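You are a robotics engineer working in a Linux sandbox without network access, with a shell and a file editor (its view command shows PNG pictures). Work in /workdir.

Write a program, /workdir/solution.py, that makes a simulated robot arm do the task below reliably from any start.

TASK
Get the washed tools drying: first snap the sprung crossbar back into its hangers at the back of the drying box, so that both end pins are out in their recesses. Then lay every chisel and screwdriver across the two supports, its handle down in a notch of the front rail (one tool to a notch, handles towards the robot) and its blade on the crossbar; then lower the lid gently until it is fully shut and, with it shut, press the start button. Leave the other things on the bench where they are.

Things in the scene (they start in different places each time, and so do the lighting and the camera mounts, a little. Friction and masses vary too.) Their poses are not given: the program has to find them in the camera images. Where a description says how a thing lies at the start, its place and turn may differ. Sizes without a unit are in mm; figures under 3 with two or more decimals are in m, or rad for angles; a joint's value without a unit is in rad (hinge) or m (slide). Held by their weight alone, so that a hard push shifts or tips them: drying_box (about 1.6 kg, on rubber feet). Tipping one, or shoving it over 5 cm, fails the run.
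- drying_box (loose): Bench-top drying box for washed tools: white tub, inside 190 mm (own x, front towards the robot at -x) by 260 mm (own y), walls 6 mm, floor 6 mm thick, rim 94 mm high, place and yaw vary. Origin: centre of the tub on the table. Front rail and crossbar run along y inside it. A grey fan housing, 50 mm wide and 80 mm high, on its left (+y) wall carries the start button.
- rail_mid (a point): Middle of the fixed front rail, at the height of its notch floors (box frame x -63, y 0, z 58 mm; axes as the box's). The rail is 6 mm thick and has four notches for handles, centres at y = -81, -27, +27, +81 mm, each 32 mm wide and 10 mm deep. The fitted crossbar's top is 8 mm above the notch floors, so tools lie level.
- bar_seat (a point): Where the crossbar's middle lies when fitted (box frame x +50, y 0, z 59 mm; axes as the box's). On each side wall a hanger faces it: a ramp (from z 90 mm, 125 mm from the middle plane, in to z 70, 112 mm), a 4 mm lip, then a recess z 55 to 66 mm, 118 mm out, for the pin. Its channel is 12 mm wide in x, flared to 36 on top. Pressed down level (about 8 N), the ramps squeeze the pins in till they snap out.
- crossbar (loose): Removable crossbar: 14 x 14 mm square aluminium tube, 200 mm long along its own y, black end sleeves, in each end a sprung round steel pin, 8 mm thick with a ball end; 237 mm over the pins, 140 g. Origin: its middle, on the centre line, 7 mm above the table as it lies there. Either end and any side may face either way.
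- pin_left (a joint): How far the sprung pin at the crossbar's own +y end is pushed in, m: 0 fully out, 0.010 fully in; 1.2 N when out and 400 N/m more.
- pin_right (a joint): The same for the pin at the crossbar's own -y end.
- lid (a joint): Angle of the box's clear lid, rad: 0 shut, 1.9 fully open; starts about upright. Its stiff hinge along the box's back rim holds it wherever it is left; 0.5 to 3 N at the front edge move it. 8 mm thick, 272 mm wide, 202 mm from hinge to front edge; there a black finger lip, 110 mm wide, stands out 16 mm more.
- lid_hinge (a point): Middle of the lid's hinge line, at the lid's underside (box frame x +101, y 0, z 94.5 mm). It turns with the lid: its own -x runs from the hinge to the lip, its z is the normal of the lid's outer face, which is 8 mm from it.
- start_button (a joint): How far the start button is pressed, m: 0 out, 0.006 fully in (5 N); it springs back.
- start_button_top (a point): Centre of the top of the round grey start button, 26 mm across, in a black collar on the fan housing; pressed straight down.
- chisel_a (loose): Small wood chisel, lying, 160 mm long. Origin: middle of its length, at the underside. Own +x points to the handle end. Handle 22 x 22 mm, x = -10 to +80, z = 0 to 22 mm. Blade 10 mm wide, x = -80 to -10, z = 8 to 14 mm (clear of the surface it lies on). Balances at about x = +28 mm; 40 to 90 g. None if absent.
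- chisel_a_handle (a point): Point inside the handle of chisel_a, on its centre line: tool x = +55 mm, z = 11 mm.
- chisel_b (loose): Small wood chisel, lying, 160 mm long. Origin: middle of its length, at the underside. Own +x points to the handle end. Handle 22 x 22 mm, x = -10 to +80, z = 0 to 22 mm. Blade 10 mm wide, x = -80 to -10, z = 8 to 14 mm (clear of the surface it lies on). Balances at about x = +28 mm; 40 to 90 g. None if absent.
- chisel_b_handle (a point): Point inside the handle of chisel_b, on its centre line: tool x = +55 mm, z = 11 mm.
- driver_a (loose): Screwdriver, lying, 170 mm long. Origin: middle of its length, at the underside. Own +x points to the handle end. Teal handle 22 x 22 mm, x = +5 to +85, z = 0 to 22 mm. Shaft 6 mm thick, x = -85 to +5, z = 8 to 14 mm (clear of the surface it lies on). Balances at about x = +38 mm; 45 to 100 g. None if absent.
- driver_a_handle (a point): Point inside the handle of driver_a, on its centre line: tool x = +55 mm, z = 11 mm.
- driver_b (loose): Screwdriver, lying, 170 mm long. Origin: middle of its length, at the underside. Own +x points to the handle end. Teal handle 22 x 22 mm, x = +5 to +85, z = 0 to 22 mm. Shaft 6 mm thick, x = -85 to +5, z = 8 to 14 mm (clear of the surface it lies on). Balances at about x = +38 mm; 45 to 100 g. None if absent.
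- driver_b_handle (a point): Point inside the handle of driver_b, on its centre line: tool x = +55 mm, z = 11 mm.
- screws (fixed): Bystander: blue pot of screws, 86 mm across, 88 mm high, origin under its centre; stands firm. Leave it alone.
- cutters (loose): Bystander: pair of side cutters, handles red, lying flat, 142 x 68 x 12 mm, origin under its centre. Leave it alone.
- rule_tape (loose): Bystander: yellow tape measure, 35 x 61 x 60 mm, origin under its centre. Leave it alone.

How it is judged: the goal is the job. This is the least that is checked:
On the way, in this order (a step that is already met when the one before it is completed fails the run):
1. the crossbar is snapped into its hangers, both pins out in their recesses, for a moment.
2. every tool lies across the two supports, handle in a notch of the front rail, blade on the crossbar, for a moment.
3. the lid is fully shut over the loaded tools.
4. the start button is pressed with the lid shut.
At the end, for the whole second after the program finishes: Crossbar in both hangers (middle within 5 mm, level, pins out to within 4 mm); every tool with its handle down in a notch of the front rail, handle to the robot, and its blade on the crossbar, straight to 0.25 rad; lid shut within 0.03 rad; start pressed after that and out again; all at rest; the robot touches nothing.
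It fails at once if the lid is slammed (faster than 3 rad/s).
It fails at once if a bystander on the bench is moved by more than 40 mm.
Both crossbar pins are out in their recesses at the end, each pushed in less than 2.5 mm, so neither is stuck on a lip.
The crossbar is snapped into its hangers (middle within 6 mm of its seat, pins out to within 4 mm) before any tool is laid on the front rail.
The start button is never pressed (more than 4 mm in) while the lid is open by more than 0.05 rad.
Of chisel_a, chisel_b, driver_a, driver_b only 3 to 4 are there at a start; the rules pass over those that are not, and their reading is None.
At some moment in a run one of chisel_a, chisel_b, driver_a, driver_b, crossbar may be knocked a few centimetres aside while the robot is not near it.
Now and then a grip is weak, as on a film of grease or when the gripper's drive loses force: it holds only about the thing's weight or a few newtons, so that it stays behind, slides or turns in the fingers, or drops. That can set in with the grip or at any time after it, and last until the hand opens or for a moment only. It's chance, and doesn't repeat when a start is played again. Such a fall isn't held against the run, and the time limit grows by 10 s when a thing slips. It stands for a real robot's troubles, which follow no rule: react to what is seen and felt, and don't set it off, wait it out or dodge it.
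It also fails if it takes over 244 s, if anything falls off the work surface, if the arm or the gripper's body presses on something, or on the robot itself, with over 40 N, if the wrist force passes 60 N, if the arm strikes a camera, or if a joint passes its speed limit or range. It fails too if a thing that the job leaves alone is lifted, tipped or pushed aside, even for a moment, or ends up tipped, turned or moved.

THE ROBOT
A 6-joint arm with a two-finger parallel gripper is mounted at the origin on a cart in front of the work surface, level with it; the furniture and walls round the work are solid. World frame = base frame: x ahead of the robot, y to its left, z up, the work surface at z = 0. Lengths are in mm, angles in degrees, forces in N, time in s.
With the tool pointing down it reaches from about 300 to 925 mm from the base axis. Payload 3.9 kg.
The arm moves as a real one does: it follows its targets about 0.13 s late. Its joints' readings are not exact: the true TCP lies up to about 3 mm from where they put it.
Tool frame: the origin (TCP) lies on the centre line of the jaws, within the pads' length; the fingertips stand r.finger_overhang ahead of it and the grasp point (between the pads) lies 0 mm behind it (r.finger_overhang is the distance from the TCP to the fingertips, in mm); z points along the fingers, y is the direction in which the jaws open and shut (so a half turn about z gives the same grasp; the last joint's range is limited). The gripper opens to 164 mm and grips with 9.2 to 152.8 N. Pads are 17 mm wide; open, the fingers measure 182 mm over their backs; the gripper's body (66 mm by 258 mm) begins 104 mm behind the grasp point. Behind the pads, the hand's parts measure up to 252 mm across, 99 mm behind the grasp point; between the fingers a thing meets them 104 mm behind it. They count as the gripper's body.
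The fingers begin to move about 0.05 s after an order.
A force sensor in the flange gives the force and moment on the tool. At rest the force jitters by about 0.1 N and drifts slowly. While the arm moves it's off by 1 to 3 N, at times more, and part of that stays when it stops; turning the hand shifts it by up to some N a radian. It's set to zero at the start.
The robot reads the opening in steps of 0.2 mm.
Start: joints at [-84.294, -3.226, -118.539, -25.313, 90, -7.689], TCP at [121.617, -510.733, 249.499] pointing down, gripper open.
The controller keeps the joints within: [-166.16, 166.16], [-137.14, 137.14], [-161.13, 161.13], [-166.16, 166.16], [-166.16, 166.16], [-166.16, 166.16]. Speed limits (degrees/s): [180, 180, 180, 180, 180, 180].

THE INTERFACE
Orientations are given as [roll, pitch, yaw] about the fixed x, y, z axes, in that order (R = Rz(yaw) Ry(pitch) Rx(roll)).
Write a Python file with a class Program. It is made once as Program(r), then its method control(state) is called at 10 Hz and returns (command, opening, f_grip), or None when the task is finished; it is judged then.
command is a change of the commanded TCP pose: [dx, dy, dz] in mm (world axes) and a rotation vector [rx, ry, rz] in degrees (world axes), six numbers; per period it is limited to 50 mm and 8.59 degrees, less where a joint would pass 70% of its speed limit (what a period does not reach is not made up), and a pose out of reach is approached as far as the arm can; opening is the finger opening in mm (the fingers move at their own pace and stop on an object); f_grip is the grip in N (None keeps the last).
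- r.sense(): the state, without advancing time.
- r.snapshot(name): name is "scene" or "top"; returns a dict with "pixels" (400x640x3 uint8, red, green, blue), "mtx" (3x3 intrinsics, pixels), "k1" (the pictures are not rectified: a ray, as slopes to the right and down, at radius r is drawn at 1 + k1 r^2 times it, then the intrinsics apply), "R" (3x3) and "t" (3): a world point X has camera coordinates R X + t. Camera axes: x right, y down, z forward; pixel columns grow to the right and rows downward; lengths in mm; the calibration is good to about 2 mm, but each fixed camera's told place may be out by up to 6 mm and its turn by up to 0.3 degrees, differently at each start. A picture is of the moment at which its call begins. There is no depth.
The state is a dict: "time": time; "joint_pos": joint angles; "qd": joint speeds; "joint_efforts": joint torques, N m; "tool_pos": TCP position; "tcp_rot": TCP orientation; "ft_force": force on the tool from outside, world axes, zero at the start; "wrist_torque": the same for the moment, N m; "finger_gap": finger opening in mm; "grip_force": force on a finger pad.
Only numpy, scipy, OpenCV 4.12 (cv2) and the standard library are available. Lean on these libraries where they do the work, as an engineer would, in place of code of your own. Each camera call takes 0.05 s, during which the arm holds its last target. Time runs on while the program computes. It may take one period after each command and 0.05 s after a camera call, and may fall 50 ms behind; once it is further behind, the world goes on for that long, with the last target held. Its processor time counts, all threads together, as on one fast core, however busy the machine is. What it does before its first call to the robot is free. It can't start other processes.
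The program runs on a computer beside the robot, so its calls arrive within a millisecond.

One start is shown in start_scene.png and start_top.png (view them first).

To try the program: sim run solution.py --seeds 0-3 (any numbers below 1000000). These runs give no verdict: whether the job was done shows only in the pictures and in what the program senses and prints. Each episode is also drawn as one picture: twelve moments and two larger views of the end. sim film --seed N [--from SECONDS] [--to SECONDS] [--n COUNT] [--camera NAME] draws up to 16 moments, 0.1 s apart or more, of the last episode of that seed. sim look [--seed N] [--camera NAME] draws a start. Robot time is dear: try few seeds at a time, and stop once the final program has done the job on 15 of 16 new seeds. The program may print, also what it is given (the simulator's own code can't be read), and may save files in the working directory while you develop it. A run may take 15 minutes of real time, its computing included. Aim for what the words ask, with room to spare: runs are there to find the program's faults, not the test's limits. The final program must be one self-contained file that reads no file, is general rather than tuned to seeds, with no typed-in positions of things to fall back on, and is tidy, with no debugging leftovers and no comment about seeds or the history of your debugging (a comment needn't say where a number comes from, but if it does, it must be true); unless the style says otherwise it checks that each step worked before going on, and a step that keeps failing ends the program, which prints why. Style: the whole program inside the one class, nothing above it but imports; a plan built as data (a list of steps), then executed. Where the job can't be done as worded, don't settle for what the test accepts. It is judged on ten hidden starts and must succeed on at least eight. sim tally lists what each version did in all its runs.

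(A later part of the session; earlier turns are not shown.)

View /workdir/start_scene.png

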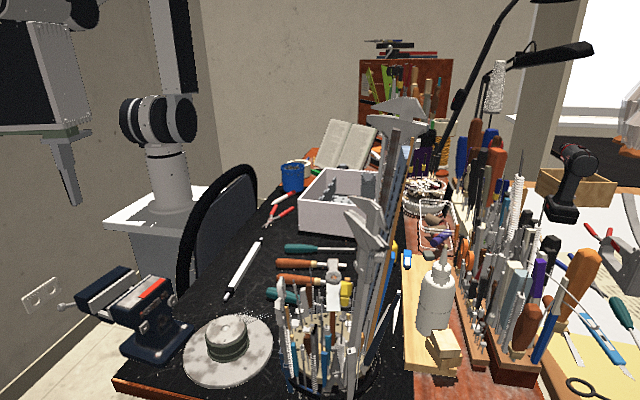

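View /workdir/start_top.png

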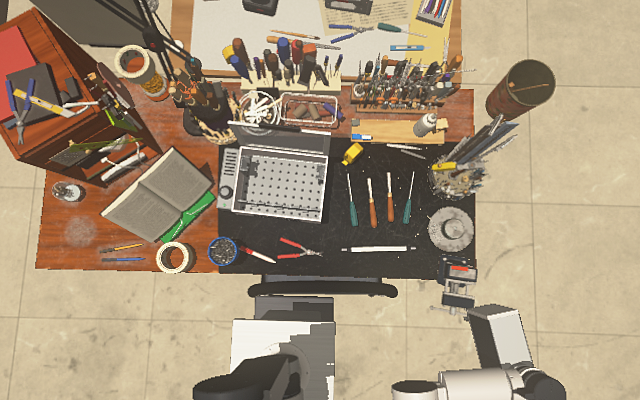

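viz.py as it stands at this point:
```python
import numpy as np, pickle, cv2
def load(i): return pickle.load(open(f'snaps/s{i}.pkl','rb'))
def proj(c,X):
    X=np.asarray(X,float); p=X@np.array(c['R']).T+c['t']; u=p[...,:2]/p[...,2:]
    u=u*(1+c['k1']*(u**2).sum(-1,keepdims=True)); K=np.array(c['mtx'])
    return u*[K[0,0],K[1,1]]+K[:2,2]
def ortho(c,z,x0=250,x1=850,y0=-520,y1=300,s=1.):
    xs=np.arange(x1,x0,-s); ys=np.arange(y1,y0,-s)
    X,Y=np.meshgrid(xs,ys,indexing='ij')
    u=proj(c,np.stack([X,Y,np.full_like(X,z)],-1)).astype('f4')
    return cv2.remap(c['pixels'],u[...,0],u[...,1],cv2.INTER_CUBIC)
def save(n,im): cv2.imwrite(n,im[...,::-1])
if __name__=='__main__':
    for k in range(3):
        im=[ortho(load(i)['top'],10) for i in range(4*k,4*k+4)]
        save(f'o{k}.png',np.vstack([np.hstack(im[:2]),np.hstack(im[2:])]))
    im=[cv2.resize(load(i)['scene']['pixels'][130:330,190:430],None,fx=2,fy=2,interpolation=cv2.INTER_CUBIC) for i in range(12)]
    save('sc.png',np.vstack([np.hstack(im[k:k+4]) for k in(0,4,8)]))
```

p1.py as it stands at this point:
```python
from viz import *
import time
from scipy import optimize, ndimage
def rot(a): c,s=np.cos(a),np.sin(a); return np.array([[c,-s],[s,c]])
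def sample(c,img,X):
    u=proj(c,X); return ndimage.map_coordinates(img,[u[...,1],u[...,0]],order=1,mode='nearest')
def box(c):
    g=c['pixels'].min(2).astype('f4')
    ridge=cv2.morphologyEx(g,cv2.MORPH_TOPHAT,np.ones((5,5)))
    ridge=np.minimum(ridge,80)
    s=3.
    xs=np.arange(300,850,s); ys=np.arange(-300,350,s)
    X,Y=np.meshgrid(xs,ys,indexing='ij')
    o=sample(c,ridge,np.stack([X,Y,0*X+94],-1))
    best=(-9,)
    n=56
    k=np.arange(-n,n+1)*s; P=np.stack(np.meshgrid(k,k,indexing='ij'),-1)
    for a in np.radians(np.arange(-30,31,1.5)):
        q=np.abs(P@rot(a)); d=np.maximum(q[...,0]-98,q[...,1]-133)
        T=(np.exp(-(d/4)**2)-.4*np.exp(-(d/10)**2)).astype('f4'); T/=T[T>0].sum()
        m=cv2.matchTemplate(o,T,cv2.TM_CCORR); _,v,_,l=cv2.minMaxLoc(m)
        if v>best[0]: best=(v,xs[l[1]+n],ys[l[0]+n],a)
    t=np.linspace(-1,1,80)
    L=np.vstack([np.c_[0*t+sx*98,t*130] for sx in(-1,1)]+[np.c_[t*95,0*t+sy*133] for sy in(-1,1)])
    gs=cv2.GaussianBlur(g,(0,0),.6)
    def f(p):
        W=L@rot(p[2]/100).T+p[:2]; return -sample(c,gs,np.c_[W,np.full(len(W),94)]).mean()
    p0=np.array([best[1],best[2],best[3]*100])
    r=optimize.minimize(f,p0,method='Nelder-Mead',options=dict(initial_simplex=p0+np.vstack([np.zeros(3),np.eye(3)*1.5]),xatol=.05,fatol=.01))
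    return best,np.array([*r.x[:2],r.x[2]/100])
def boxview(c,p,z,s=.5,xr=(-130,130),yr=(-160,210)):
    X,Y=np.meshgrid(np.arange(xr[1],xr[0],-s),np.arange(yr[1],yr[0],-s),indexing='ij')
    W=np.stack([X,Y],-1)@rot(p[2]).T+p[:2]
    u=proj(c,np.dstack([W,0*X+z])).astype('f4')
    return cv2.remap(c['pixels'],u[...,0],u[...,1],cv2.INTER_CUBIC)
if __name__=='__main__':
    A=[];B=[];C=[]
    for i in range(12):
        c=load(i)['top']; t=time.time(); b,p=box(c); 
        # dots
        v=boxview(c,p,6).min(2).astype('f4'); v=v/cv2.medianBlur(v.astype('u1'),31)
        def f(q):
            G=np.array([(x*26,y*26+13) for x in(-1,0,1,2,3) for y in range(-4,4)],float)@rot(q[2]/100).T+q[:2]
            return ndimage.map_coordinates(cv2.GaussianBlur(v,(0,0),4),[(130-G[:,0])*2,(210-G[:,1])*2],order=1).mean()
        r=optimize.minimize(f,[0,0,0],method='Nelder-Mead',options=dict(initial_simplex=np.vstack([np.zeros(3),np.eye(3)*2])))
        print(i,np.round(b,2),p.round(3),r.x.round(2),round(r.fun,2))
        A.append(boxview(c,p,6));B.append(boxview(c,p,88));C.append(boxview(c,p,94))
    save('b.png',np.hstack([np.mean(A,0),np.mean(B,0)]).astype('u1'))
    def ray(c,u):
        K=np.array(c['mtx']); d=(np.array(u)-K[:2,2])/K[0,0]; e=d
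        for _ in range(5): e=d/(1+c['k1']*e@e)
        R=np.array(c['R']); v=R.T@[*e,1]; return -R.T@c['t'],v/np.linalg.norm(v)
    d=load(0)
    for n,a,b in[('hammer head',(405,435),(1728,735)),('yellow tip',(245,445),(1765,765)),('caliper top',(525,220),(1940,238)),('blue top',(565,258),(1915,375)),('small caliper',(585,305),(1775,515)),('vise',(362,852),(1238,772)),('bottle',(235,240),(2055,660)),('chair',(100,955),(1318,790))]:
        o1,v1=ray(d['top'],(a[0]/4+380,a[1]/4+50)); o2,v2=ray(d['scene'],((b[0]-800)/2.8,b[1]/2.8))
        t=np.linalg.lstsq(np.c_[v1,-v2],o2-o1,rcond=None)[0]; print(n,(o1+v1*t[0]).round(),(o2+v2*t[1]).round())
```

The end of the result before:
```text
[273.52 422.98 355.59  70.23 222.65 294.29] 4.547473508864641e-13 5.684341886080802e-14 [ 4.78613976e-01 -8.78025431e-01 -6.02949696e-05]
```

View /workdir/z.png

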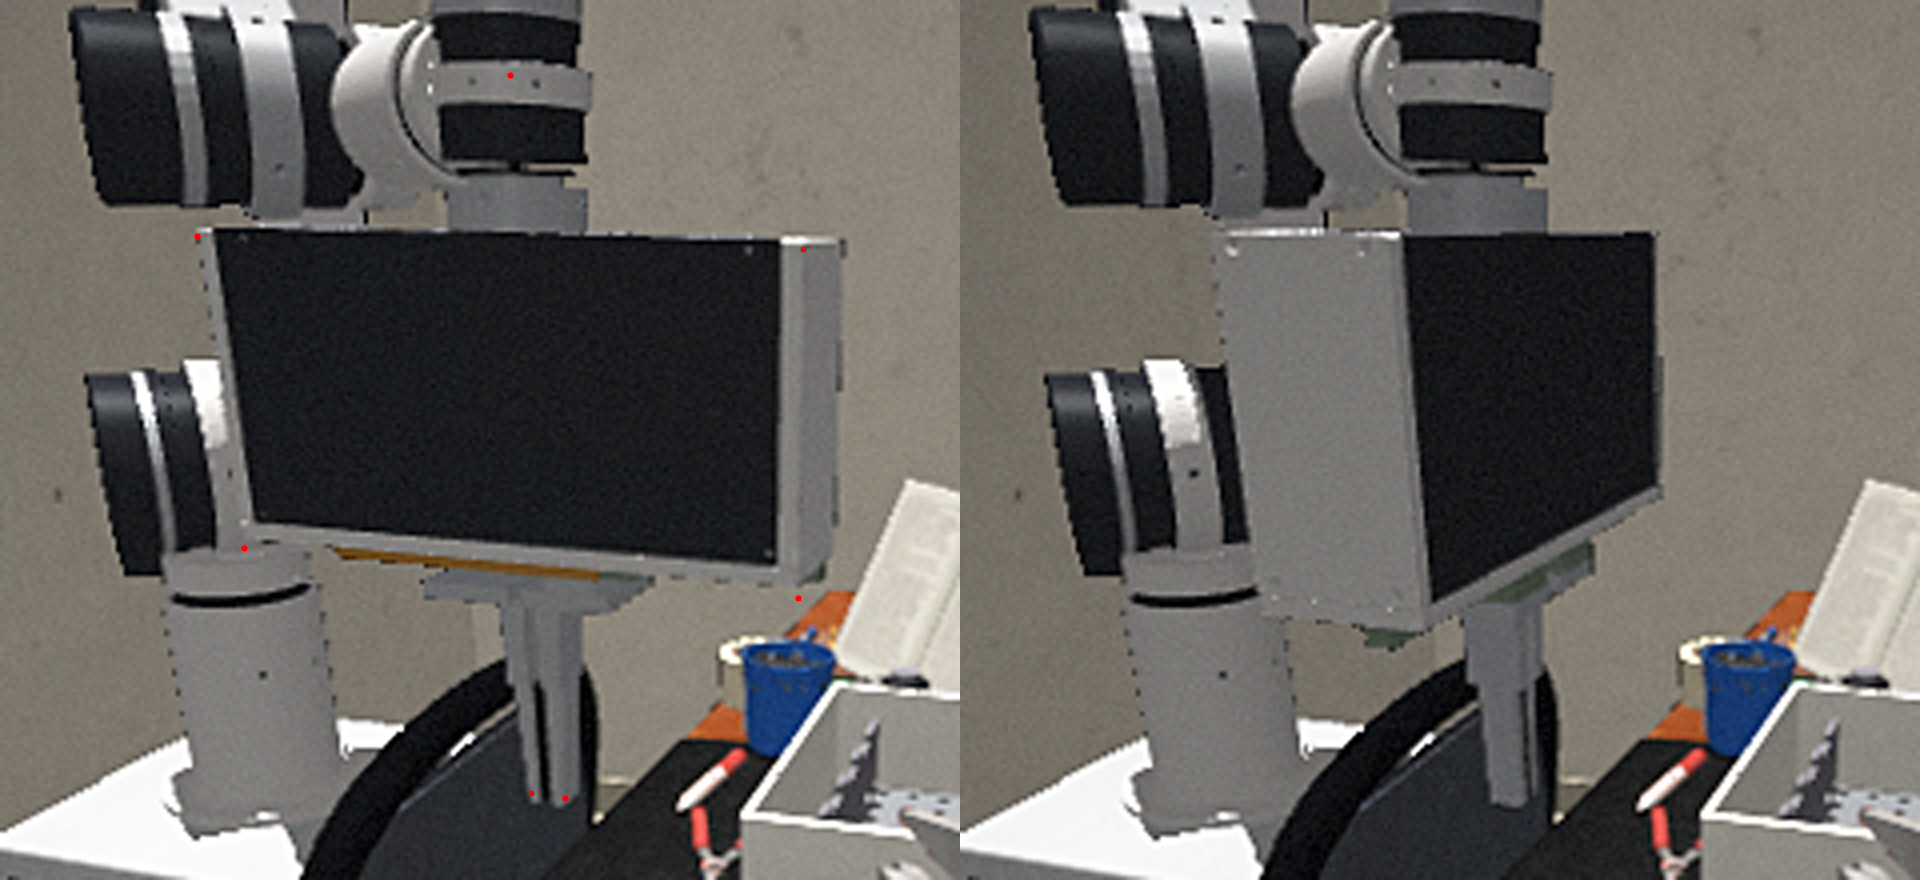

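```bash
cd /workdir; cat > solution.py <<'E'
from collections import namedtuple
from functools import partial
from itertools import product

import cv2
import numpy as np
from scipy import ndimage, optimize
from scipy.spatial.transform import Rotation


class Program:
    """Fits the crossbar, loads the tools, shuts the lid and starts the dryer.

    Lengths are in mm and angles in degrees. A place on the bench is (x, y, heading). A hand pose is
    (x, y, z, yaw, roll, pitch): pointing down, turned by yaw, then rolled about the line of a thing
    between the jaws, then pitched about the jaw axis. Motions are generators that yield one command
    per control period.
    """

    class Fault(Exception):
        """An attempt at a step went wrong."""

    Step = namedtuple("Step", "name action tries")
    # A tool's heading runs from handle to blade; spans and points are measured along it from the middle.
    Shape = namedtuple("Shape", "half_length thickness handle colour_mid balance blade_width")
    Part = namedtuple("Part", "kind place flat notch")
    Grasp = namedtuple("Grasp", "cost pose along width opening")

    SHAPES = {
        "chisel": Shape(80, 22, (-80, 10), -41, -28, 10),
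        "driver": Shape(85, 22, (-85, -5), -45, -38, 6),
        "bar": Shape(118.5, 14, (-100, 100), 0, 0, 8),
    }

    # The drying box, in its own frame.
    RIM_Z, FLOOR_Z, INNER_X, INNER_Y, WALL = 94, 6, 95, 130, 6
    NOTCHES, RAIL_X, TOOL_Z = (81, 27, -27, -81), -63, 69
    SEAT_X, SEAT_Z, RAMP_Z = 50, 59, 81.5
    HINGE, LID_LENGTH, LID_THICKNESS, LID_WIDE_OPEN = (101, 94.5), 218, 8, 107
    HOUSING_Y, HOUSING_Z = 161, 80

    # The robot.
    PERIOD, PAD_WIDTH, FINGER_THICKNESS = 0.1, 17, 9
    WRIST_BACK, WRIST_LINK, WRIST_OFFSET, LAST_JOINT_LIMIT = 294.3, 222.7, 70.2, 160
    SPEED, TURN_SPEED, BUMP_FORCE = 330, 75, 20
    CARRY_Z, TIP_GAP = 138, 3.5

    # The workplace: the area searched in the pictures, where the hand waits and turns, and the fixed
    # furniture within its reach, as upright blocks (x range, y range, height) and posts (x, y, radius, height).
    AREA_X, AREA_Y, CELL = (290, 770), (-490, 250), 2.0
    PARK, HUBS = (260, -330, 240), ((470, -250), (450, -120))
    BLOCKS = (
        ((232, 287), (-279, 150), 162), ((232, 287), (-295, 150), 126),  # chair back
        ((232, 287), (-310, 150), 112), ((232, 287), (-375, 150), 95),
        ((210, 375), (-590, -455), 125),  # vice
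    )
    POSTS = (
        (618, -512, 76, 175), (675, -530, 58, 420),  # tool caddy
        (765, -410, 30, 190),  # glue bottle
        (0, 0, 125, 340),  # the robot's own base
    )
    CLUTTER_HEIGHT = 65

    def __init__(self, r):
        self.r = r
        self.overhang = r.finger_overhang
        self.cells = self.grid(np.arange(*self.AREA_X, self.CELL), np.arange(*self.AREA_Y, self.CELL))
        self.state = r.sense()
        self.pose = np.r_[self.state["tool_pos"], self.state["tcp_rot"][2], 0, 0]
        self.opening, self.grip = 0, 25
        self.camera_shift, self.height_error = np.zeros(2), 0.0
        self.camera = self.image = self.box = self.button = self.clutter = None
        self.tools, self.bar, self.held = [], None, None
        self.tool_count = 0
        self.commands = self.execute(self.make_plan())

    def control(self, state):
        self.state = state
        return next(self.commands, None)

    # ------------------------------------------------------------------ plan

    def make_plan(self):
        return [
            self.Step("survey the bench", self.survey, 3),
            self.Step("register the box by touch", self.register_box, 2),
            self.Step("open the lid wide", self.open_lid, 2),
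            self.Step("fit the crossbar", self.fit_bar, 6),
            *[self.Step(f"load tool {n}", partial(self.load_tools, n), 6) for n in range(1, len(self.NOTCHES) + 1)],
            self.Step("shut the lid", self.shut_lid, 2),
            self.Step("press start", self.press_start, 3),
        ]

    def execute(self, plan):
        """Runs the steps in turn. Each checks its own result and raises Fault to be tried again."""
        for step in plan:
            for _ in range(step.tries):
                try:
                    yield from step.action()
                    break
                except self.Fault as fault:
                    print(f"{self.state['time']:.0f} s, {step.name}: {fault}")
                    yield from self.recover()
            else:
                print(f"Stopping: could not {step.name} in {step.tries} tries.")
                return
        print(f"Finished after {self.state['time']:.0f} s.")

    def recover(self):
        """Lifts the hand clear, and returns anything still held to the mat."""
        try:
            yield from self.rise()
            if self.held:
                yield from self.set_aside()
        except self.Fault as fault:
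            print(f"while recovering: {fault}")
            yield from self.release()

    # ----------------------------------------------------------------- steps

    def survey(self):
        yield from self.wait(0.2)
        self.take_picture()
        self.box = self.find_box()
        self.button = self.find_button()
        self.tool_count = len(self.find_tools())
        if not 3 <= self.tool_count <= len(self.NOTCHES):
            raise self.Fault(f"{self.tool_count} tools in view")

    def register_box(self):
        """Touches two walls and the rim, to take out the errors of the camera's mount and the arm's height."""
        search, z = 17, self.RIM_Z - 12 + self.overhang
        side = -self.INNER_Y + self.FINGER_THICKNESS
        front = -self.INNER_X + self.PAD_WIDTH / 2
        self.opening = 0
        corner = self.box_pose(front + search, side + search + 20, z)
        yield from self.travel(self.above(corner))
        error = np.zeros(2)
        for axis, wall in ((1, side), (0, front)):
            start = np.array([front + search, side + search + 20])
            start[axis] = wall + search
            yield from self.move([self.box_pose(*start, z)], 150)
            felt = yield from self.touch(self.box_vector(*-np.eye(2)[axis]), 2 * search, 10, 2.5)
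            if felt is None:
                raise self.Fault("a wall of the box is not where it was seen")
            error[axis] = self.to_frame(self.box, felt[:2])[axis] - wall
            yield from self.move([self.box_pose(*start, z)], 150)
        shift = self.box_vector(*error)[:2]
        self.camera_shift += shift
        self.box[:2] += shift

        rim = self.RIM_Z + self.overhang
        yield from self.move([self.shifted(self.pose, [0, 0, 22])], 150)
        yield from self.move([self.box_pose(-self.INNER_X - self.WALL / 2, side + 40, rim + 7)], 150)
        felt = yield from self.touch([0, 0, -1], 14, 5, 2.5)
        if felt is None:
            raise self.Fault("the rim is not at its height")
        self.height_error += felt[2] - rim
        self.pose[2] -= felt[2] - rim
        yield from self.rise()

    def open_lid(self):
        """Pushes the lid back to just short of its stop, which makes room for the hand over the hangers."""
        reach = 180
        tip_z = self.HINGE[1] + reach
        end = self.HINGE[0] + reach * np.tan(np.radians(self.LID_WIDE_OPEN - 90)) - self.PAD_WIDTH / 2
        front = self.box_pose(20, 0, tip_z + self.overhang)
        yield from self.move([front])
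        yield from self.move([self.box_pose(end, 0, front[2])], 90, limit=10)
        yield from self.move([front])

    def fit_bar(self):
        yield from self.look(for_bar=True)
        if self.bar is None:
            raise self.Fault("the crossbar is not in view")
        if not self.over_hangers(self.bar):
            job = self.plan_bar() if self.bar.flat else None
            if job is None:
                yield from self.make_graspable(self.bar)
                yield from self.look(for_bar=True)
                job = self.plan_bar() if self.bar and self.bar.flat else None
            if job is None:
                raise self.Fault("no room to grasp the crossbar")
            grasp, goal = job
            yield from self.pick(self.bar, grasp)
            yield from self.travel(self.above(goal))
            yield from self.lay(goal)
        yield from self.press_bar_home()

    def press_bar_home(self):
        """Presses the bar through the lips with spread fingers, and checks the height at which it stops."""
        top = self.SEAT_Z + self.SHAPES["bar"].thickness / 2 + self.overhang
        self.opening = 150
        start = self.box_pose(self.SEAT_X, 0, top + 40)
        yield from self.travel(self.above(start))
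        yield from self.move([start], 100)
        felt = yield from self.touch([0, 0, -1], 33, 15, 22)
        if felt is None:
            felt = yield from self.touch([0, 0, -1], 12, 5, 14)
        yield from self.rise()
        if felt is None:
            raise self.Fault("the crossbar is not in the hangers")
        if felt[2] > top + 3:
            raise self.Fault(f"the crossbar stopped {felt[2] - top:.1f} mm above its seat")

    def load_tools(self, wanted):
        """Brings the number of tools lying in notches up to `wanted`, or all there are."""
        if self.camera is None:
            yield from self.look()
        while self.loaded() < min(wanted, self.tool_count):
            before = self.loaded()
            job = self.plan_tool()
            if job is None:
                yield from self.make_graspable(*[t for t in self.tools if t.notch is None])
                yield from self.look()
                job = self.plan_tool()
            if job is None:
                raise self.Fault("no room to grasp a tool")
            tool, grasp, goal = job
            yield from self.pick(tool, grasp)
            beside = self.shifted(goal, self.box_vector(0, -190 - self.to_frame(self.box, goal[:2])[1]))
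            yield from self.travel(self.above(beside), self.above(goal))
            yield from self.lay(goal)
            yield from self.look()
            if self.loaded() <= before:
                raise self.Fault("the tool is not lying in its notch")

    def loaded(self):
        return len({tool.notch for tool in self.tools} - {None})

    def shut_lid(self):
        """Reaches behind the lid and walks it down with the fingertips until it is felt to meet the rim."""
        def on_lid(angle, reach=180):
            x, z = self.turn([-reach, self.LID_THICKNESS], -angle) + self.HINGE
            return self.box_pose(x + self.PAD_WIDTH / 2, 0, z + self.overhang)

        self.opening = 0
        behind = self.box_pose(self.HINGE[0] + 103, 0, on_lid(90)[2])
        over = self.shifted(behind, [0, 0, 65])
        yield from self.travel(self.box_pose(0, 0, over[2]))
        yield from self.move([over])
        yield from self.move([behind], 150)
        yield from self.move([on_lid(a) for a in np.linspace(90, 2.2, 30)], 100, limit=14)
        felt = yield from self.touch([0, 0, -1], 12, 5, 7)
        yield from self.rise()
        if felt is None or felt[2] > on_lid(0.8)[2]:
            raise self.Fault("the lid did not come down on the rim")

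    def press_start(self):
        """Feels for the button's top, then pushes until it has given way and is solid."""
        start = self.box_pose(*self.button, self.HOUSING_Z + 30 + self.overhang)
        yield from self.move([self.above(start)])
        yield from self.move([start], 80)
        top = yield from self.touch([0, 0, -1], 30, 6, 1.2)
        bottom = None if top is None else (yield from self.touch([0, 0, -1], 10, 5, 7))
        yield from self.move([self.shifted(start, [0, 0, 70])], 150)
        yield from self.wait(0.5)
        if bottom is None or top[2] - bottom[2] < 3.5:
            raise self.Fault("the button did not go in")

    # -------------------------------------------------------------- handling

    def pick(self, part, grasp):
        """Takes a part that lies flat on the mat, and lifts it."""
        self.opening = grasp.opening
        yield from self.travel(self.above(grasp.pose))
        yield from self.move([self.backed_off(grasp.pose, 28)], 200)
        yield from self.move([grasp.pose], 40, limit=7)
        if not (yield from self.close_on(part, grasp)):
            raise self.Fault(f"missed the {part.kind}")
        yield from self.rise(130)

    def close_on(self, part, grasp):
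        off_balance = abs(grasp.along - self.SHAPES[part.kind].balance)
        self.opening, self.grip = 0, min(25 + off_balance + 25 * (part.kind == "bar"), 130)
        yield from self.wait_for_fingers()
        if -3 < self.state["finger_gap"] - grasp.width < 8:
            self.held = part, grasp
        else:
            self.opening = grasp.opening
            yield from self.wait_for_fingers()
        return self.held is not None

    def lay(self, goal):
        """Lowers the held part to `goal` or onto whatever it meets close above that, and lets go."""
        yield from self.move([self.shifted(goal, [0, 0, 22])], 90, limit=9)
        yield from self.touch([0, 0, -1], 22, 18, 6)
        yield from self.release()
        yield from self.move([self.backed_off(self.pose, 30)], 150)
        yield from self.rise()

    def release(self):
        self.opening = self.state["finger_gap"] + 16
        self.held = None
        yield from self.wait_for_fingers()

    def make_graspable(self, *parts):
        """Moves one of the parts, held any way that is possible, to a clear place on the mat."""
        if not parts:
            raise self.Fault("a tool is out of view")
        for part in sorted(parts, key=lambda p: p.flat):
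            if part.flat:
                grasps = self.grasps(part, any_hold=True)
                grasp = next((g for g in grasps[:12] if self.clear_place(part, g) is not None), None)
                if grasp:
                    yield from self.pick(part, grasp)
            else:
                yield from self.fish_out(part)
            if self.held:
                yield from self.set_aside()
                return
        raise self.Fault(f"no way to get hold of the {parts[0].kind}")

    def fish_out(self, part):
        """Grasps a part at an unknown height by closing the jaws at steps along the camera's ray to it."""
        shape = self.SHAPES[part.kind]
        seen = np.r_[self.from_frame(part.place, [shape.colour_mid, 0]), self.TOOL_Z]
        floor = (self.FLOOR_Z if self.box_distance(seen[:2]) < 0 else 0) + shape.thickness / 2
        for z in np.linspace(self.RIM_Z + shape.thickness / 2, floor, 8):
            trial = part._replace(place=part.place + np.r_[self.along_ray(seen, z) - seen[:2], 0])
            grasps = self.grasps(trial, z=z, ignore=part, near=self.pose)
            if not grasps:
                continue
            grasp = grasps[0]
            self.opening = grasp.opening
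            if np.abs(grasp.pose - self.pose)[[0, 1, 3, 4, 5]].max() > 6:
                yield from self.rise()
                yield from self.travel(self.backed_off(grasp.pose, self.CARRY_Z - z))
            yield from self.move([grasp.pose], 40, limit=7)
            if (yield from self.close_on(part, grasp)):
                yield from self.rise(50)
                return

    def set_aside(self):
        goal = self.clear_place(*self.held)
        if goal is None:
            raise self.Fault("no clear place on the mat")
        yield from self.travel(self.above(goal))
        yield from self.move([self.shifted(goal, [0, 0, 45])], 70, limit=12)
        yield from self.touch([0, 0, -1], 44, 25, 10)
        yield from self.release()
        yield from self.rise()

    # -------------------------------------------------------- grasp planning

    def grasps(self, part, any_hold=False, z=None, ignore=None, near=None):
        """Grasps of a part with room for the hand, best first. `z` is the height of its centre line."""
        shape = self.SHAPES[part.kind]
        rolls, pitches = [0], [0, 12, -12, 24, -24]
        if part.kind == "bar":
            holds = [(s, shape.thickness) for s in np.arange(-80, 81, 20)]
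        else:
            holds = [(shape.balance + s, shape.thickness) for s in (0, -10, 12)]
        if any_hold:
            pitches += [34, -34]
            if part.kind != "bar":
                holds += [(-68, shape.thickness), (35, shape.blade_width), (65, shape.blade_width)]
        if z is None:
            z = shape.thickness / 2
        else:
            rolls, pitches = [0, 14, -14], [0, 20, -20]
            holds += [] if part.kind == "bar" else [(-60, shape.thickness), (-72, shape.thickness)]

        found = []
        for (along, width), roll, pitch, half_turns in product(holds, rolls, pitches, range(-2, 2)):
            tip = self.overhang * np.cos(np.radians(pitch)) + self.PAD_WIDTH / 2 * abs(np.sin(np.radians(pitch)))
            height = z - shape.thickness / 2 + self.TIP_GAP + tip + abs(roll) / 3
            pose = np.r_[self.from_frame(part.place, [along, 0]), z, part.place[2] % 180 + 180 * half_turns, roll, pitch]
            pose = self.backed_off(pose, height - z)
            cost = 0.5 * abs(along - shape.balance) + 0.6 * abs(pitch) + abs(roll)
            if near is not None:
                cost += 0.1 * np.abs(pose - near)[3:].sum()
            found.append(self.Grasp(cost, pose, along, width, 0))
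        found = [g for g, ok in zip(found, self.turnable([g.pose for g in found])) if ok]

        obstacles = self.obstacles(without=ignore or part)
        poses = np.array([g.pose for g in found])
        lifted = np.array([self.backed_off(pose, 60) for pose in poses])
        widths = np.array([g.width for g in found])
        usable = []
        for play, surcharge in ((22, 0), (12, 12)):
            room = np.minimum(*[self.clearance(p, widths + play, obstacles) for p in (poses, lifted)])
            usable += [g._replace(cost=g.cost + surcharge + self.tightness(d), opening=g.width + play)
                       for g, d in zip(found, room) if d > 2]
        return sorted(usable, key=lambda g: g.cost)

    @staticmethod
    def tightness(room):
        return 5 * max(0, 9 - room)

    def goal_poses(self, part, grasp, place, z, roll=0):
        """The hand poses, a whole turn apart, that put a part held by `grasp` at `place` and height `z`."""
        yaw = (grasp.pose[3] + place[2] - part.place[2]) % 360
        above_line = grasp.pose[2] - self.SHAPES[part.kind].thickness / 2
        if not part.flat:
            above_line = self.overhang + self.TIP_GAP
        centre = np.r_[self.from_frame(place, [grasp.along, 0]), z]
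        return [self.backed_off(np.r_[centre, y, grasp.pose[4] + roll, grasp.pose[5]], above_line)
                for y in (yaw, yaw - 360)]

    def best_job(self, jobs):
        """The cheapest of the jobs (cost, part, grasp, goal) whose goal the hand can take up."""
        jobs = [job for job, ok in zip(jobs, self.turnable([job[3] for job in jobs])) if ok]
        if not jobs:
            return None
        room = self.clearance([job[3] for job in jobs], np.array([job[2].width + 16 for job in jobs]), self.fixtures())
        costs = [cost + self.tightness(d) + 0.05 * abs(goal[3] - grasp.pose[3]) + 0.05 * abs(goal[3])
                 if d > 2 else np.inf for (cost, _, grasp, goal), d in zip(jobs, room)]
        return jobs[np.argmin(costs)][1:] if min(costs) < np.inf else None

    def plan_bar(self):
        """A grasp and the pose that lays the bar on the ramps, rolled so that the hand misses the lid."""
        jobs = []
        for grasp, end, roll in product(self.grasps(self.bar)[:60], (90, -90), (0, 12, -12, 19, -19, 25, -25)):
            place = np.r_[self.from_frame(self.box, [self.SEAT_X, 0]), self.box[2] + end]
            jobs += [(grasp.cost + 0.3 * abs(roll), self.bar, grasp, goal)
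                     for goal in self.goal_poses(self.bar, grasp, place, self.RAMP_Z, roll)]
        job = self.best_job(jobs)
        return job and job[1:]

    def plan_tool(self):
        """The next tool, its grasp and its goal: nearest tool to farthest notch, so none is carried over another."""
        loose = [t for t in self.tools if t.notch is None]
        if not all(t.flat for t in loose):
            return None
        notch = next(y for y in self.NOTCHES if y not in [t.notch for t in self.tools])
        place = np.r_[self.from_frame(self.box, [0, notch]), self.box[2]]
        for tool in sorted(loose, key=lambda t: self.box_distance(t.place[:2])):
            job = self.best_job([(grasp.cost, tool, grasp, goal) for grasp in self.grasps(tool)
                                 for goal in self.goal_poses(tool, grasp, place, self.TOOL_Z + 0.5)])
            if job:
                return job
        return None

    def clear_place(self, part, grasp):
        """The hand pose that lays the held part on open mat, where a plain upright grasp will take it again."""
        shape = self.SHAPES[part.kind]
        obstacles = self.obstacles(without=part)
        headings = np.arange(-180, 180, 15) if part.kind == "bar" else np.arange(-105, 106, 15)
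        places = np.array(list(product(np.arange(380, 650, 15), np.arange(-400, -100, 15), headings)), float)
        outline = self.part_outline(part.kind)
        points = places[:, None, :2] + self.turn(outline[None], places[:, None, 2])
        on_mat = self.map_distance(points).min(1) > 8
        places, points = places[on_mat], points[on_mat]
        room = self.distance(np.dstack([points, np.full(points.shape[:2], 10)]), obstacles).min(1)
        effort = 0.02 * np.linalg.norm(places - part.place, axis=1) - np.minimum(room, 25)
        places = places[[i for i in np.argsort(effort) if room[i] > 8][:400]]
        for batch in np.array_split(places, 8):
            if not len(batch):
                break
            z = shape.thickness / 2
            goals = np.array([g for place in batch for g in self.goal_poses(part, grasp, place, z)])
            again = np.repeat([np.r_[self.from_frame(place, [shape.balance, 0]), self.overhang + self.TIP_GAP, place[2], 0, 0]
                               for place in batch], 2, axis=0)
            good = (self.turnable(goals) & (self.clearance(goals, grasp.width + 16, obstacles) > 5)
                    & (self.clearance(again, shape.thickness + 22, obstacles) > 8))
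            if good.any():
                return goals[good][0]
        return None

    # ------------------------------------------------------- collision model

    def rotations(self, poses):
        angles = np.atleast_2d(poses)[:, 3:]
        return Rotation.from_euler("ZXY", angles, degrees=True) * Rotation.from_euler("x", 180, degrees=True)

    def wrist(self, poses):
        """Hand axes, wrist centre, base angle and the axis of the arm's parallel joints for each pose."""
        axes = self.rotations(poses).as_matrix()
        centre = poses[:, :3] - self.WRIST_BACK * axes[:, :, 2]
        radius = np.maximum(np.hypot(centre[:, 0], centre[:, 1]), self.WRIST_OFFSET)
        base = np.arctan2(centre[:, 1], centre[:, 0]) - np.arcsin(self.WRIST_OFFSET / radius)
        return axes, centre, np.degrees(base), np.c_[-np.sin(base), np.cos(base), 0 * base]

    def turnable(self, poses):
        """Whether the last joint stays within its range at each pose."""
        poses = np.array(poses).reshape(-1, 6)
        if not len(poses):
            return np.zeros(0, bool)
        axes, _, base, normal = self.wrist(poses)
        side = -np.einsum("ni,nij->nj", normal, axes)
        upright = base - poses[:, 3]
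        angle = upright + self.wrap(np.degrees(np.arctan2(side[:, 0], side[:, 1])) - upright)
        return np.abs(angle) < self.LAST_JOINT_LIMIT

    def clearance(self, poses, opening, obstacles, carried=None):
        """The least distance from fingers, body, wrist and carried points to the obstacles, for each pose."""
        poses = np.array(poses).reshape(-1, 6)
        axes, centre, _, normal = self.wrist(poses)
        finger = np.array([(x * half, y * thick, self.overhang - back)
                           for back, half, thick in ((0, 8.5, 9), (14, 8.5, 10), (40, 10, 12), (70, 13, 15))
                           for x, y in product((-1, 0, 1), (0, 1))])
        fingers = finger + np.multiply.outer(np.broadcast_to(opening, len(poses)) / 2, [[0, 1, 0]])
        body = np.array([*product((-33, 33), np.linspace(-129, 129, 11), [-102]),
                         *product([0], np.linspace(-126, 126, 7), [-99]),
                         *product((-33, 33), (-129, -43, 43, 129), (-170, -238))])
        rigid = body if carried is None else np.vstack([body, carried])
        local = np.hstack([fingers, fingers * [1, -1, 1], np.broadcast_to(rigid, (len(poses), *rigid.shape))])
        hand = poses[:, None, :3] + local @ axes.transpose(0, 2, 1)
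        link = np.cross(axes[:, :, 2], normal)
        joint = centre - self.WRIST_LINK * link / np.linalg.norm(link, axis=1, keepdims=True)
        wrist = np.stack([centre, (centre + joint) / 2, joint, joint - 55 * normal, joint - 110 * normal], axis=1)
        return np.minimum(self.distance(hand, obstacles).min(1), self.distance(wrist, obstacles).min(1) - 52)

    def distance(self, points, obstacles):
        """Distance of points to the nearest obstacle or unnamed thing on the bench."""
        nearest = np.hypot(self.map_distance(points[..., :2]), np.maximum(points[..., 2] - self.CLUTTER_HEIGHT, 0))
        flat = points.reshape(-1, 3).astype(np.float32)
        for centre, axes, half, radius in obstacles:
            beyond = np.maximum(np.abs(axes.T @ (flat - centre).T) - half, 0)
            outside = np.hypot(np.maximum(np.hypot(beyond[0], beyond[1]) - radius, 0), beyond[2])
            nearest = np.minimum(nearest, outside.reshape(nearest.shape))
        return nearest

    def map_distance(self, points):
        index = (points - self.cells[0, 0]) / self.CELL
        return ndimage.map_coordinates(self.clutter, np.moveaxis(index, -1, 0), order=0, mode="nearest")

    def block(self, place, xs, ys, zs, tilt=0, pivot_z=0, radius=0):
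        """An obstacle: a block in the frame `place`, tilted about that frame's y axis, its sides grown by `radius`."""
        axes = Rotation.from_euler("ZY", [place[2], tilt], degrees=True).as_matrix()
        ranges = np.array([xs, ys, zs], float)
        centre = np.r_[place[:2], pivot_z] + axes @ ranges.mean(1)
        return np.float32(centre), np.float32(axes), np.float32(np.diff(ranges) / 2), radius

    def fixtures(self):
        """The furniture, and the box with its lid wide open."""
        x, y, wall = self.INNER_X, self.INNER_Y, self.WALL
        length, width, height = (-x - wall, x + wall), (-y - wall, y + wall), (0, self.RIM_Z)
        box = [((-x - wall, -x), width, height), ((x, x + wall), width, height),
               (length, (-y - wall, -y), height), (length, (y, y + 56), height),
               ((self.RAIL_X - 3, self.RAIL_X + 3), width, (0, 68)),
               ((28, 72), (-y, -104), (0, 90)), ((28, 72), (104, y), (0, 90))]
        hinge = np.r_[self.from_frame(self.box, [self.HINGE[0], 0]), self.box[2]]
        return [*[self.block(np.zeros(3), xs, ys, (0, top)) for xs, ys, top in self.BLOCKS],
                *[self.block((px, py, 0), (0, 0), (0, 0), (0, top), radius=r) for px, py, r, top in self.POSTS],
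                *[self.block(self.box, *ranges) for ranges in box],
                self.block(hinge, (-self.LID_LENGTH, 0), width, (0, 25), self.LID_WIDE_OPEN, self.HINGE[1])]

    def obstacles(self, without=None):
        blocks = self.fixtures()
        for part in [*self.tools, self.bar]:
            if part is not None and part is not without:
                shape = self.SHAPES[part.kind]
                z = shape.thickness / 2 if part.flat else self.SEAT_Z if part.kind == "bar" else self.TOOL_Z
                for span, half in ((shape.handle, shape.thickness / 2), ((-shape.half_length, shape.half_length), shape.blade_width / 2)):
                    blocks.append(self.block(part.place, span, (-half, half), (z - half, z + half)))
        return blocks

    def part_outline(self, kind):
        shape = self.SHAPES[kind]
        along = np.linspace(-shape.half_length, shape.half_length, 12)
        half = np.where(along <= shape.handle[1], shape.thickness, shape.blade_width) / 2
        return np.vstack([np.c_[along, half], np.c_[along, -half]])

    def carried_points(self):
        """The outline of the held part's underside, in the hand's frame."""
        if not self.held:
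            return None
        part, grasp = self.held
        outline = self.from_frame(part.place, self.part_outline(part.kind)) - grasp.pose[:2]
        return self.rotations(grasp.pose)[0].inv().apply(np.c_[outline, np.full(len(outline), -16)])

    # ---------------------------------------------------------------- motion

    def tcp(self):
        return self.state["tool_pos"] - [0, 0, self.height_error]

    def command(self, pose):
        """One control period that brings the commanded pose to `pose`."""
        turn = (self.rotations(pose) * self.rotations(self.pose).inv()).as_rotvec(degrees=True)[0]
        change = np.r_[pose[:3] - self.pose[:3], turn]
        self.pose = np.array(pose, float)
        yield change, self.opening, self.grip
        if self.held and self.state["finger_gap"] < self.held[1].width - 4:
            kind, self.held = self.held[0].kind, None
            raise self.Fault(f"the {kind} slipped out of the fingers")

    def wait(self, seconds):
        for _ in range(round(seconds / self.PERIOD)):
            yield from self.command(self.pose)

    def wait_for_fingers(self):
        yield from self.wait(0.2)
        for _ in range(20):
            gap = self.state["finger_gap"]
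            yield from self.wait(self.PERIOD)
            if abs(self.state["finger_gap"] - gap) < 0.5:
                return

    def move(self, waypoints, speed=SPEED, limit=BUMP_FORCE):
        """Follows a path with eased ends and rounded corners. A push of over `limit` newtons stops it."""
        path = np.array([self.pose, *waypoints])
        legs = np.diff(path, axis=0)
        times = np.maximum(np.linalg.norm(legs[:, :3], axis=1) / speed, np.linalg.norm(legs[:, 3:], axis=1) / self.TURN_SPEED)
        times = np.r_[0, np.cumsum(times + 1e-6)]
        ticks = np.linspace(0, times[-1], int(np.ceil(times[-1] / self.PERIOD)) + 1)
        ease = 4 if speed > 150 else 2
        samples = np.column_stack([np.interp(ticks, times, column) for column in path.T])
        samples = np.pad(samples, ((ease - 2, ease - 1), (0, 0)), mode="edge")
        unloaded = self.state["ft_force"]
        for i in range(len(samples) - ease + 1):
            yield from self.command(samples[i:i + ease].mean(0))
            push = self.state["ft_force"] - unloaded
            if np.linalg.norm(push) > limit:
                yield from self.command(np.r_[self.tcp() + 2 * push / np.linalg.norm(push), self.pose[3:]])
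                yield from self.wait(0.3)
                raise self.Fault(f"bumped into something at {self.tcp().round()}")

    def touch(self, direction, distance, speed, force):
        """Creeps along `direction`. Returns where a resistance of `force` stopped the hand, or None."""
        direction = np.array(direction, float)
        yield from self.wait(0.3)
        unloaded = self.state["ft_force"]
        count = int(np.ceil(distance / speed / self.PERIOD))
        for i in range(count + 2):
            yield from self.command(self.shifted(self.pose, direction * distance / count * (i < count)))
            if (unloaded - self.state["ft_force"]) @ direction > force:
                felt = self.tcp()
                yield from self.command(self.shifted(self.pose, direction * ((felt - self.pose[:3]) @ direction - 0.5)))
                return felt
        return None

    def rise(self, speed=220):
        if self.pose[2] < self.CARRY_Z - 1:
            yield from self.move([self.above(self.pose)], speed, limit=2 * self.BUMP_FORCE)

    def travel(self, goal, *beyond):
        """Goes to `goal` and on through `beyond`: straight if that is clear, else turning over open mat."""
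        yield from self.rise()
        z = max(self.pose[2], goal[2])
        routes = [[goal]]
        routes += [[np.r_[hub, z, goal[3:]], goal] for hub in self.HUBS]
        routes += [[np.r_[hub, z, self.pose[3:]], np.r_[hub, z, goal[3:]], goal] for hub in self.HUBS]
        if self.clutter is not None:
            obstacles, carried = self.fixtures(), self.carried_points()
            rooms = []
            for route in routes:
                poses = np.vstack([np.linspace(a, b, 14) for a, b in zip([self.pose, *route], route)])
                room = self.clearance(poses, self.opening, obstacles, carried)
                rooms.append(room.min())
                if room.min() >= min(18, room[0] - 2, room[-1] - 2):
                    break
            routes = [routes[np.argmax(rooms)]]
        self.camera = None
        yield from self.move([*routes[0], *beyond])

    def above(self, pose):
        return np.r_[pose[:2], max(pose[2], self.CARRY_Z), pose[3:]]

    @staticmethod
    def shifted(pose, vector):
        return pose + np.r_[vector, 0, 0, 0]

    def backed_off(self, pose, distance):
        """The pose moved up, square to the held thing's line and to the jaw axis."""
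        roll = np.radians(pose[4])
        return self.shifted(pose, distance * np.r_[self.turn([0, -np.sin(roll)], pose[3]), np.cos(roll)])

    # -------------------------------------------------------------- geometry

    @staticmethod
    def wrap(angle):
        return (angle + 180) % 360 - 180

    @staticmethod
    def turn(points, angle):
        points, angle = np.asarray(points, float), np.radians(angle)
        x, y = points[..., 0], points[..., 1]
        return np.stack([x * np.cos(angle) - y * np.sin(angle), x * np.sin(angle) + y * np.cos(angle)], axis=-1)

    @staticmethod
    def grid(xs, ys):
        return np.stack(np.meshgrid(xs, ys, indexing="ij"), axis=-1)

    def from_frame(self, place, points):
        return self.turn(points, place[2]) + place[:2]

    def to_frame(self, place, points):
        return self.turn(points - place[:2], -place[2])

    def box_pose(self, x, y, z):
        return np.r_[self.from_frame(self.box, [x, y]), z, self.box[2], 0, 0]

    def box_vector(self, x, y):
        return np.r_[self.turn([x, y], self.box[2]), 0]

    def box_distance(self, points):
        """How far points are outside the tub's outline; negative inside."""
        half = self.INNER_X + self.WALL, self.INNER_Y + self.WALL
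        return (np.abs(self.to_frame(self.box, points)) - half).max(-1)

    # ---------------------------------------------------------------- vision

    def look(self, for_bar=False):
        """Moves the arm out of the top camera's way and finds everything afresh."""
        yield from self.travel(np.r_[self.PARK, -180 if self.pose[3] < -110 else 0, 0, 0])
        yield from self.wait(0.3)
        self.observe(for_bar)

    def observe(self, for_bar):
        self.take_picture()
        self.box = self.find_box(self.box)
        self.tools = self.find_tools()
        self.tool_count = max(self.tool_count, min(len(self.tools), len(self.NOTCHES)))
        seat = np.r_[self.from_frame(self.box, [self.SEAT_X, 0]), self.box[2] + 90]
        self.bar = self.find_bar() if for_bar else self.Part("bar", seat, False, None)
        self.clutter = self.map_clutter()

    def take_picture(self):
        self.camera = self.r.snapshot("top")
        self.image = self.camera["pixels"].astype(np.float32)

    def sample(self, image, points, z):
        """The image's values at a 2-D array of bench points (x, y) at height `z`."""
        world = np.dstack([points - self.camera_shift, np.full(points.shape[:2], z)])
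        ray = world @ self.camera["R"].T + self.camera["t"]
        slope = ray[..., :2] / ray[..., 2:]
        slope *= 1 + self.camera["k1"] * (slope ** 2).sum(-1, keepdims=True)
        pixel = slope @ self.camera["mtx"][:2, :2].T + self.camera["mtx"][:2, 2]
        return cv2.remap(image, np.float32(pixel), None, cv2.INTER_LINEAR)

    def along_ray(self, point, z):
        """Where the camera's ray through `point` is at height `z`."""
        eye = -self.camera["R"].T @ self.camera["t"] + np.r_[self.camera_shift, 0]
        return (eye + (point - eye) * (z - eye[2]) / (point[2] - eye[2]))[:2]

    def match(self, plan_view, template, reach, headings):
        """Best score and heading at every cell for `template`, a function of distances along and across."""
        steps = np.arange(-reach, reach + 1, self.CELL)
        scores = []
        for heading in headings:
            kernel = template(*np.moveaxis(np.abs(self.turn(self.grid(steps, steps), -heading)), -1, 0))
            scores.append(cv2.filter2D(np.float32(plan_view), -1, np.float32(kernel), borderType=cv2.BORDER_REPLICATE))
        return np.max(scores, axis=0), np.array(headings)[np.argmax(scores, axis=0)]

    @staticmethod
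    def contrast(inside, outside):
        return inside / inside.sum() - outside / outside.sum()

    def peak(self, scores, headings):
        cell = np.unravel_index(np.argmax(scores), scores.shape)
        return np.r_[self.cells[cell], headings[cell]], scores[cell]

    def polish(self, image, place, z, points, weights):
        """Refines a place so that the weighted brightness at a pattern of points is greatest."""
        def loss(p):
            return -self.sample(image, self.from_frame(p, points)[None], z)[0] @ weights

        simplex = place + np.vstack([np.zeros(3), np.diag([2, 2, 1])])
        return optimize.minimize(loss, place, method="Nelder-Mead",
                                 options={"initial_simplex": simplex, "xatol": 0.05, "fatol": np.inf}).x

    def find_box(self, last=None):
        """Fits the tub's rim, a thin bright rectangle; `last` is where it was before."""
        grey = self.image.min(2)
        x, y = self.INNER_X + self.WALL / 2, self.INNER_Y + self.WALL / 2
        run = np.linspace(-1, 1, 70)
        rim = np.vstack([self.grid([-x, x], y * run).reshape(-1, 2), self.grid(x * run, [-y, y]).reshape(-1, 2)])
        ridge = np.minimum(cv2.morphologyEx(grey, cv2.MORPH_TOPHAT, np.ones((5, 5))), 80)

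        def template(u, v):
            off = np.abs(np.maximum(u - x, v - y))
            return self.contrast(off < 4, (off > 6) & (off < 12))

        def fit(place):
            place = self.polish(cv2.GaussianBlur(grey, (0, 0), 0.6), place, self.RIM_Z, rim, np.ones(len(rim)))
            return place, np.mean(self.sample(ridge, self.from_frame(place, rim)[None], self.RIM_Z) > 20)

        place, support = (None, 0) if last is None else fit(last)
        if support < 0.75:
            view = self.sample(ridge, self.cells, self.RIM_Z)
            place, support = fit(self.peak(*self.match(view, template, 176, np.arange(-30, 31, 2)))[0])
        if support < 0.6:
            raise self.Fault("the box is not in view")
        return place

    def find_button(self):
        """Box-frame position of the button: a light disc in a dark ring on the fan housing."""
        angles = np.arange(0, 360, 15)
        spots = np.c_[np.arange(-80, 80, 0.5), np.full(320, self.HOUSING_Y)]
        disc, ring = [self.sample(self.image.mean(2), self.from_frame(self.box, spots[:, None] + self.turn([radius, 0], angles)),
                                  self.HOUSING_Z + 14).mean(1) for radius in (9, 16)]
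        best = np.argmax(disc - ring)
        if disc[best] < 1.3 * ring[best]:
            raise self.Fault("the start button is not in view")
        return spots[best]

    def plan_view(self, z):
        """The bench from straight above at height `z`, with the light's tint taken out using the tub."""
        view = self.sample(self.image, self.cells, z)
        white = np.median(view[self.box_distance(self.cells) < -10], axis=0)
        return view * (white.mean() / white)

    def find_tools(self):
        """Finds the handles by their colour, and each tool's direction by its blade."""
        z = self.SHAPES["chisel"].thickness / 2
        red, green, blue = np.moveaxis(self.plan_view(z), -1, 0)
        masks = {"driver": (green - red > 0.17 * green + 4) & (np.abs(green - blue) < 0.25 * green),
                 "chisel": (red > 1.35 * green + 4) & (green - blue > 0.25 * (red - green) + 4)}

        def template(u, v):
            return self.contrast((u < 38) & (v < 9), (u < 38) & (v > 14) & (v < 20) | (u > 44) & (u < 52) & (v < 12))

        tools = []
        for kind, mask in masks.items():
            mask = cv2.morphologyEx(np.uint8(mask), cv2.MORPH_OPEN, np.ones((3, 3))) > 0
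            scores, headings = self.match(mask, template, 54, np.arange(0, 180, 12))
            for _ in range(2):
                place, score = self.peak(scores, headings)
                if score < 0.45:
                    break
                for _ in range(2):
                    along, across = np.moveaxis(self.to_frame(place, self.cells), -1, 0)
                    place = self.fit_strip(self.cells[mask & (np.abs(along) < 48) & (np.abs(across) < 13)])
                scores[(np.abs(along) < 60) & (np.abs(across) < 16)] = 0
                tools.append(self.describe_tool(kind, place, z))
        return tools

    def fit_strip(self, points):
        dx, dy, x, y = cv2.fitLine(np.float32(points), cv2.DIST_L2, 0, 0.01, 0.01).ravel()
        place = np.array([x, y, np.degrees(np.arctan2(dy, dx))])
        middle = np.percentile(self.to_frame(place, points)[:, 0], [1, 99]).mean()
        return np.r_[self.from_frame(place, [middle, 0]), place[2]]

    def describe_tool(self, kind, handle, z):
        """Completes a handle seen in the plane at height `z` to a tool on the mat, in a notch, or astray."""
        shape = self.SHAPES[kind]
        grey = self.image.min(2)
        blade = self.grid(np.linspace(shape.handle[1] + 6, shape.half_length - 4, 20) - shape.colour_mid, [-10, 0, 10])

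        def blade_strength(heading):
            left, middle, right = self.sample(grey, self.from_frame(np.r_[handle[:2], heading], blade), z).T
            return np.mean(np.clip(middle - (left + right) / 2, -60, 60) + np.clip(middle - np.maximum(left, right), 0, 60))

        heading = max(handle[2] + np.add.outer([0, 180], np.arange(-4, 4.1, 1)).ravel(), key=blade_strength)
        place = np.r_[handle[:2] - self.turn([shape.colour_mid, 0], heading), self.wrap(heading)]
        if self.box_distance(self.from_frame(place, self.grid(np.linspace(-1, 1, 15) * (shape.half_length - 5), [0]))).min() > 0:
            return self.Part(kind, place, True, None)

        raised = self.along_ray(np.r_[handle[:2], z], self.TOOL_Z)
        x, y = self.to_frame(self.box, raised)
        skew = self.wrap(2 * (handle[2] - self.box[2])) / 2
        at_rail = y + np.tan(np.radians(skew)) * (self.RAIL_X - x)
        notch = min(self.NOTCHES, key=lambda n: abs(n - at_rail))
        seated = -14 < x - shape.colour_mid < 12 and abs(at_rail - notch) < 6.5 and abs(skew) < 10
        if seated:
            heading = self.box[2] + skew
        place = np.r_[raised - self.turn([shape.colour_mid, 0], heading), self.wrap(heading)]
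        return self.Part(kind, place, False, notch if seated else None)

    def find_bar(self):
        """Finds the crossbar: a long light tube between two black sleeves."""
        z = self.SHAPES["bar"].thickness / 2 + 3
        view = self.plan_view(z).min(2)

        def template(u, v):
            return self.contrast((u < 84) & (v < 6), (u < 100) & (v > 11) & (v < 18) | (u > 88) & (u < 98) & (v < 11))

        scores, headings = self.match(view > np.median(view) + 45, template, 104, np.arange(0, 180, 4))
        place, score = self.peak(scores, headings)
        if score < 0.6:
            return None
        edges = [((-83, 83), (-3, 0, 3), 1), ((-89, 89, -97, 97), (-2, 2), -1), ((-103, 103, -115.5, 115.5), (-1, 1), 1),
                 ((-121.5, 121.5), (-1, 1), -1), (np.linspace(-80, 80, 14), (-5, 5), 0.5), (np.linspace(-80, 80, 14), (-9, 9), -0.5)]
        points = np.vstack([self.grid(u, v).reshape(-1, 2) for u, v, _ in edges])
        weights = np.hstack([np.full(len(u) * len(v), w) for u, v, w in edges])
        place = self.polish(cv2.GaussianBlur(self.image.min(2), (0, 0), 0.6), place, z, points, weights)
        return self.Part("bar", place, True, None)

    def over_hangers(self, bar):
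        x, y = self.to_frame(self.box, bar.place[:2])
        return abs(x - self.SEAT_X) < 12 and abs(y) < 10 and abs(self.wrap(2 * (bar.place[2] - self.box[2] - 90))) < 14

    def map_clutter(self):
        """Distance from each cell to anything on the mat but the box, the tools and the crossbar."""
        view = self.plan_view(5)
        light, dark = view.max(2), view.min(2)
        thing = (light > np.median(light) + 55) | (light - dark > 45)
        thing[[0, -1]] = thing[:, [0, -1]] = True
        for z in (5, self.RIM_Z):
            origin = self.along_ray(np.r_[self.box[:2], 5], z)
            stretch = np.linalg.norm(self.along_ray(np.r_[self.box[:2] + [1, 0], 5], z) - origin)
            thing &= self.box_distance(origin + stretch * (self.cells - self.box[:2])) > 6
        for part in [*self.tools, self.bar]:
            if part is not None:
                along, across = np.moveaxis(np.abs(self.to_frame(part.place, self.cells)), -1, 0)
                thing &= (along > self.SHAPES[part.kind].half_length + 8) | (across > 16)
        labels, _ = ndimage.label(thing, np.ones((3, 3)))
        thing &= np.bincount(labels.ravel())[labels] > 20
        return ndimage.distance_transform_edt(~thing) * self.CELL
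E
cat > off.py <<'E'
from viz import *
import sys,time,importlib,solution
np.set_printoptions(precision=1,suppress=True,linewidth=200)
class R:
    finger_overhang=11.
    def __init__(s,c): s.c=c
    def sense(s): return dict(tool_pos=np.array([260.,-330,240]),tcp_rot=[180,0,0],time=0)
    def snapshot(s,n): return s.c
def draw(p):
    o=np.ascontiguousarray(p.plan_view(11).clip(0,255).astype('u1')); o[p.clutter==0,2]=255
    f=lambda q: tuple(int(v*16) for v in ((q-p.cells[0,0])/2)[::-1])
    for t in [*p.tools,p.bar]:
        if t is None: continue
        h=p.SHAPES[t.kind].half_length; a,b=p.from_frame(t.place,[[-h,0],[h,0]])
        cv2.line(o,f(a),f(b),(255,0,0) if t.flat else (0,255,0) if t.notch else (255,0,255),1,cv2.LINE_AA,4); cv2.circle(o,f(b),40,(255,255,0),1,cv2.LINE_AA,4)
    return np.ascontiguousarray(o[::-1,::-1])
if __name__=='__main__':
  ims=[]
  for n in [*range(12),*range(100,160)]:
    p=solution.Program(R(load(n)['top'])); t0=time.process_time()
    p.take_picture(); p.box=p.find_box(); bt=p.find_button(); t1=time.process_time(); p.observe(True); t2=time.process_time()
    o=draw(p); cv2.putText(o,str(n),(5,20),0,.7,(255,255,0),2); ims.append(o)
    s=f'{n} btn{bt[0]} n{len(p.tools)} '
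    j=p.plan_bar() if p.bar else None; t3=time.process_time()
    if j: s+=f'BAR s{j[0].along} p{j[0].pose[5]:.0f} r{j[1][4]:.0f} c{j[0].cost:.0f} |'
    elif p.bar:
        gs=p.grasps(p.bar,any_hold=True); g=next((g for g in gs[:12] if p.clear_place(p.bar,g) is not None),None); s+=f'BAR-RELOC {len(gs)} {g and (g.along,g.pose[5])} |'
    else: s+='NOBAR'
    p.observe(False); t4=time.process_time()
    while any(t.notch is None for t in p.tools):
        j=p.plan_tool()
        if j: t,g,goal=j; s+=f' ({g.along-p.SHAPES[t.kind].balance},{g.pose[5]:.0f},c{g.cost:.0f},y{goal[3]:.0f})'
        else:
            t=next(t for t in p.tools if t.notch is None); gs=p.grasps(t,any_hold=True); g=next((g for g in gs[:12] if p.clear_place(t,g) is not None),None); s+=f' RELOC {len(gs)} {g and (g.along,float(g.pose[5]))}'
        k=next(y for y in p.NOTCHES if y not in [t.notch for t in p.tools])
        p.tools=[u if u is not t else t._replace(notch=k,flat=False,place=np.r_[p.from_frame(p.box,[0,k]),p.box[2]]) for u in p.tools]
    print(s,np.array([t1-t0,t2-t1,t3-t2,time.process_time()-t4]))
  for k in range(2): save(f'o{k}.png',np.vstack([np.hstack(ims[36*k+j:36*k+j+6]) for j in range(0,36,6)]))
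E
OMP_NUM_THREADS=1 python3 off.py
```

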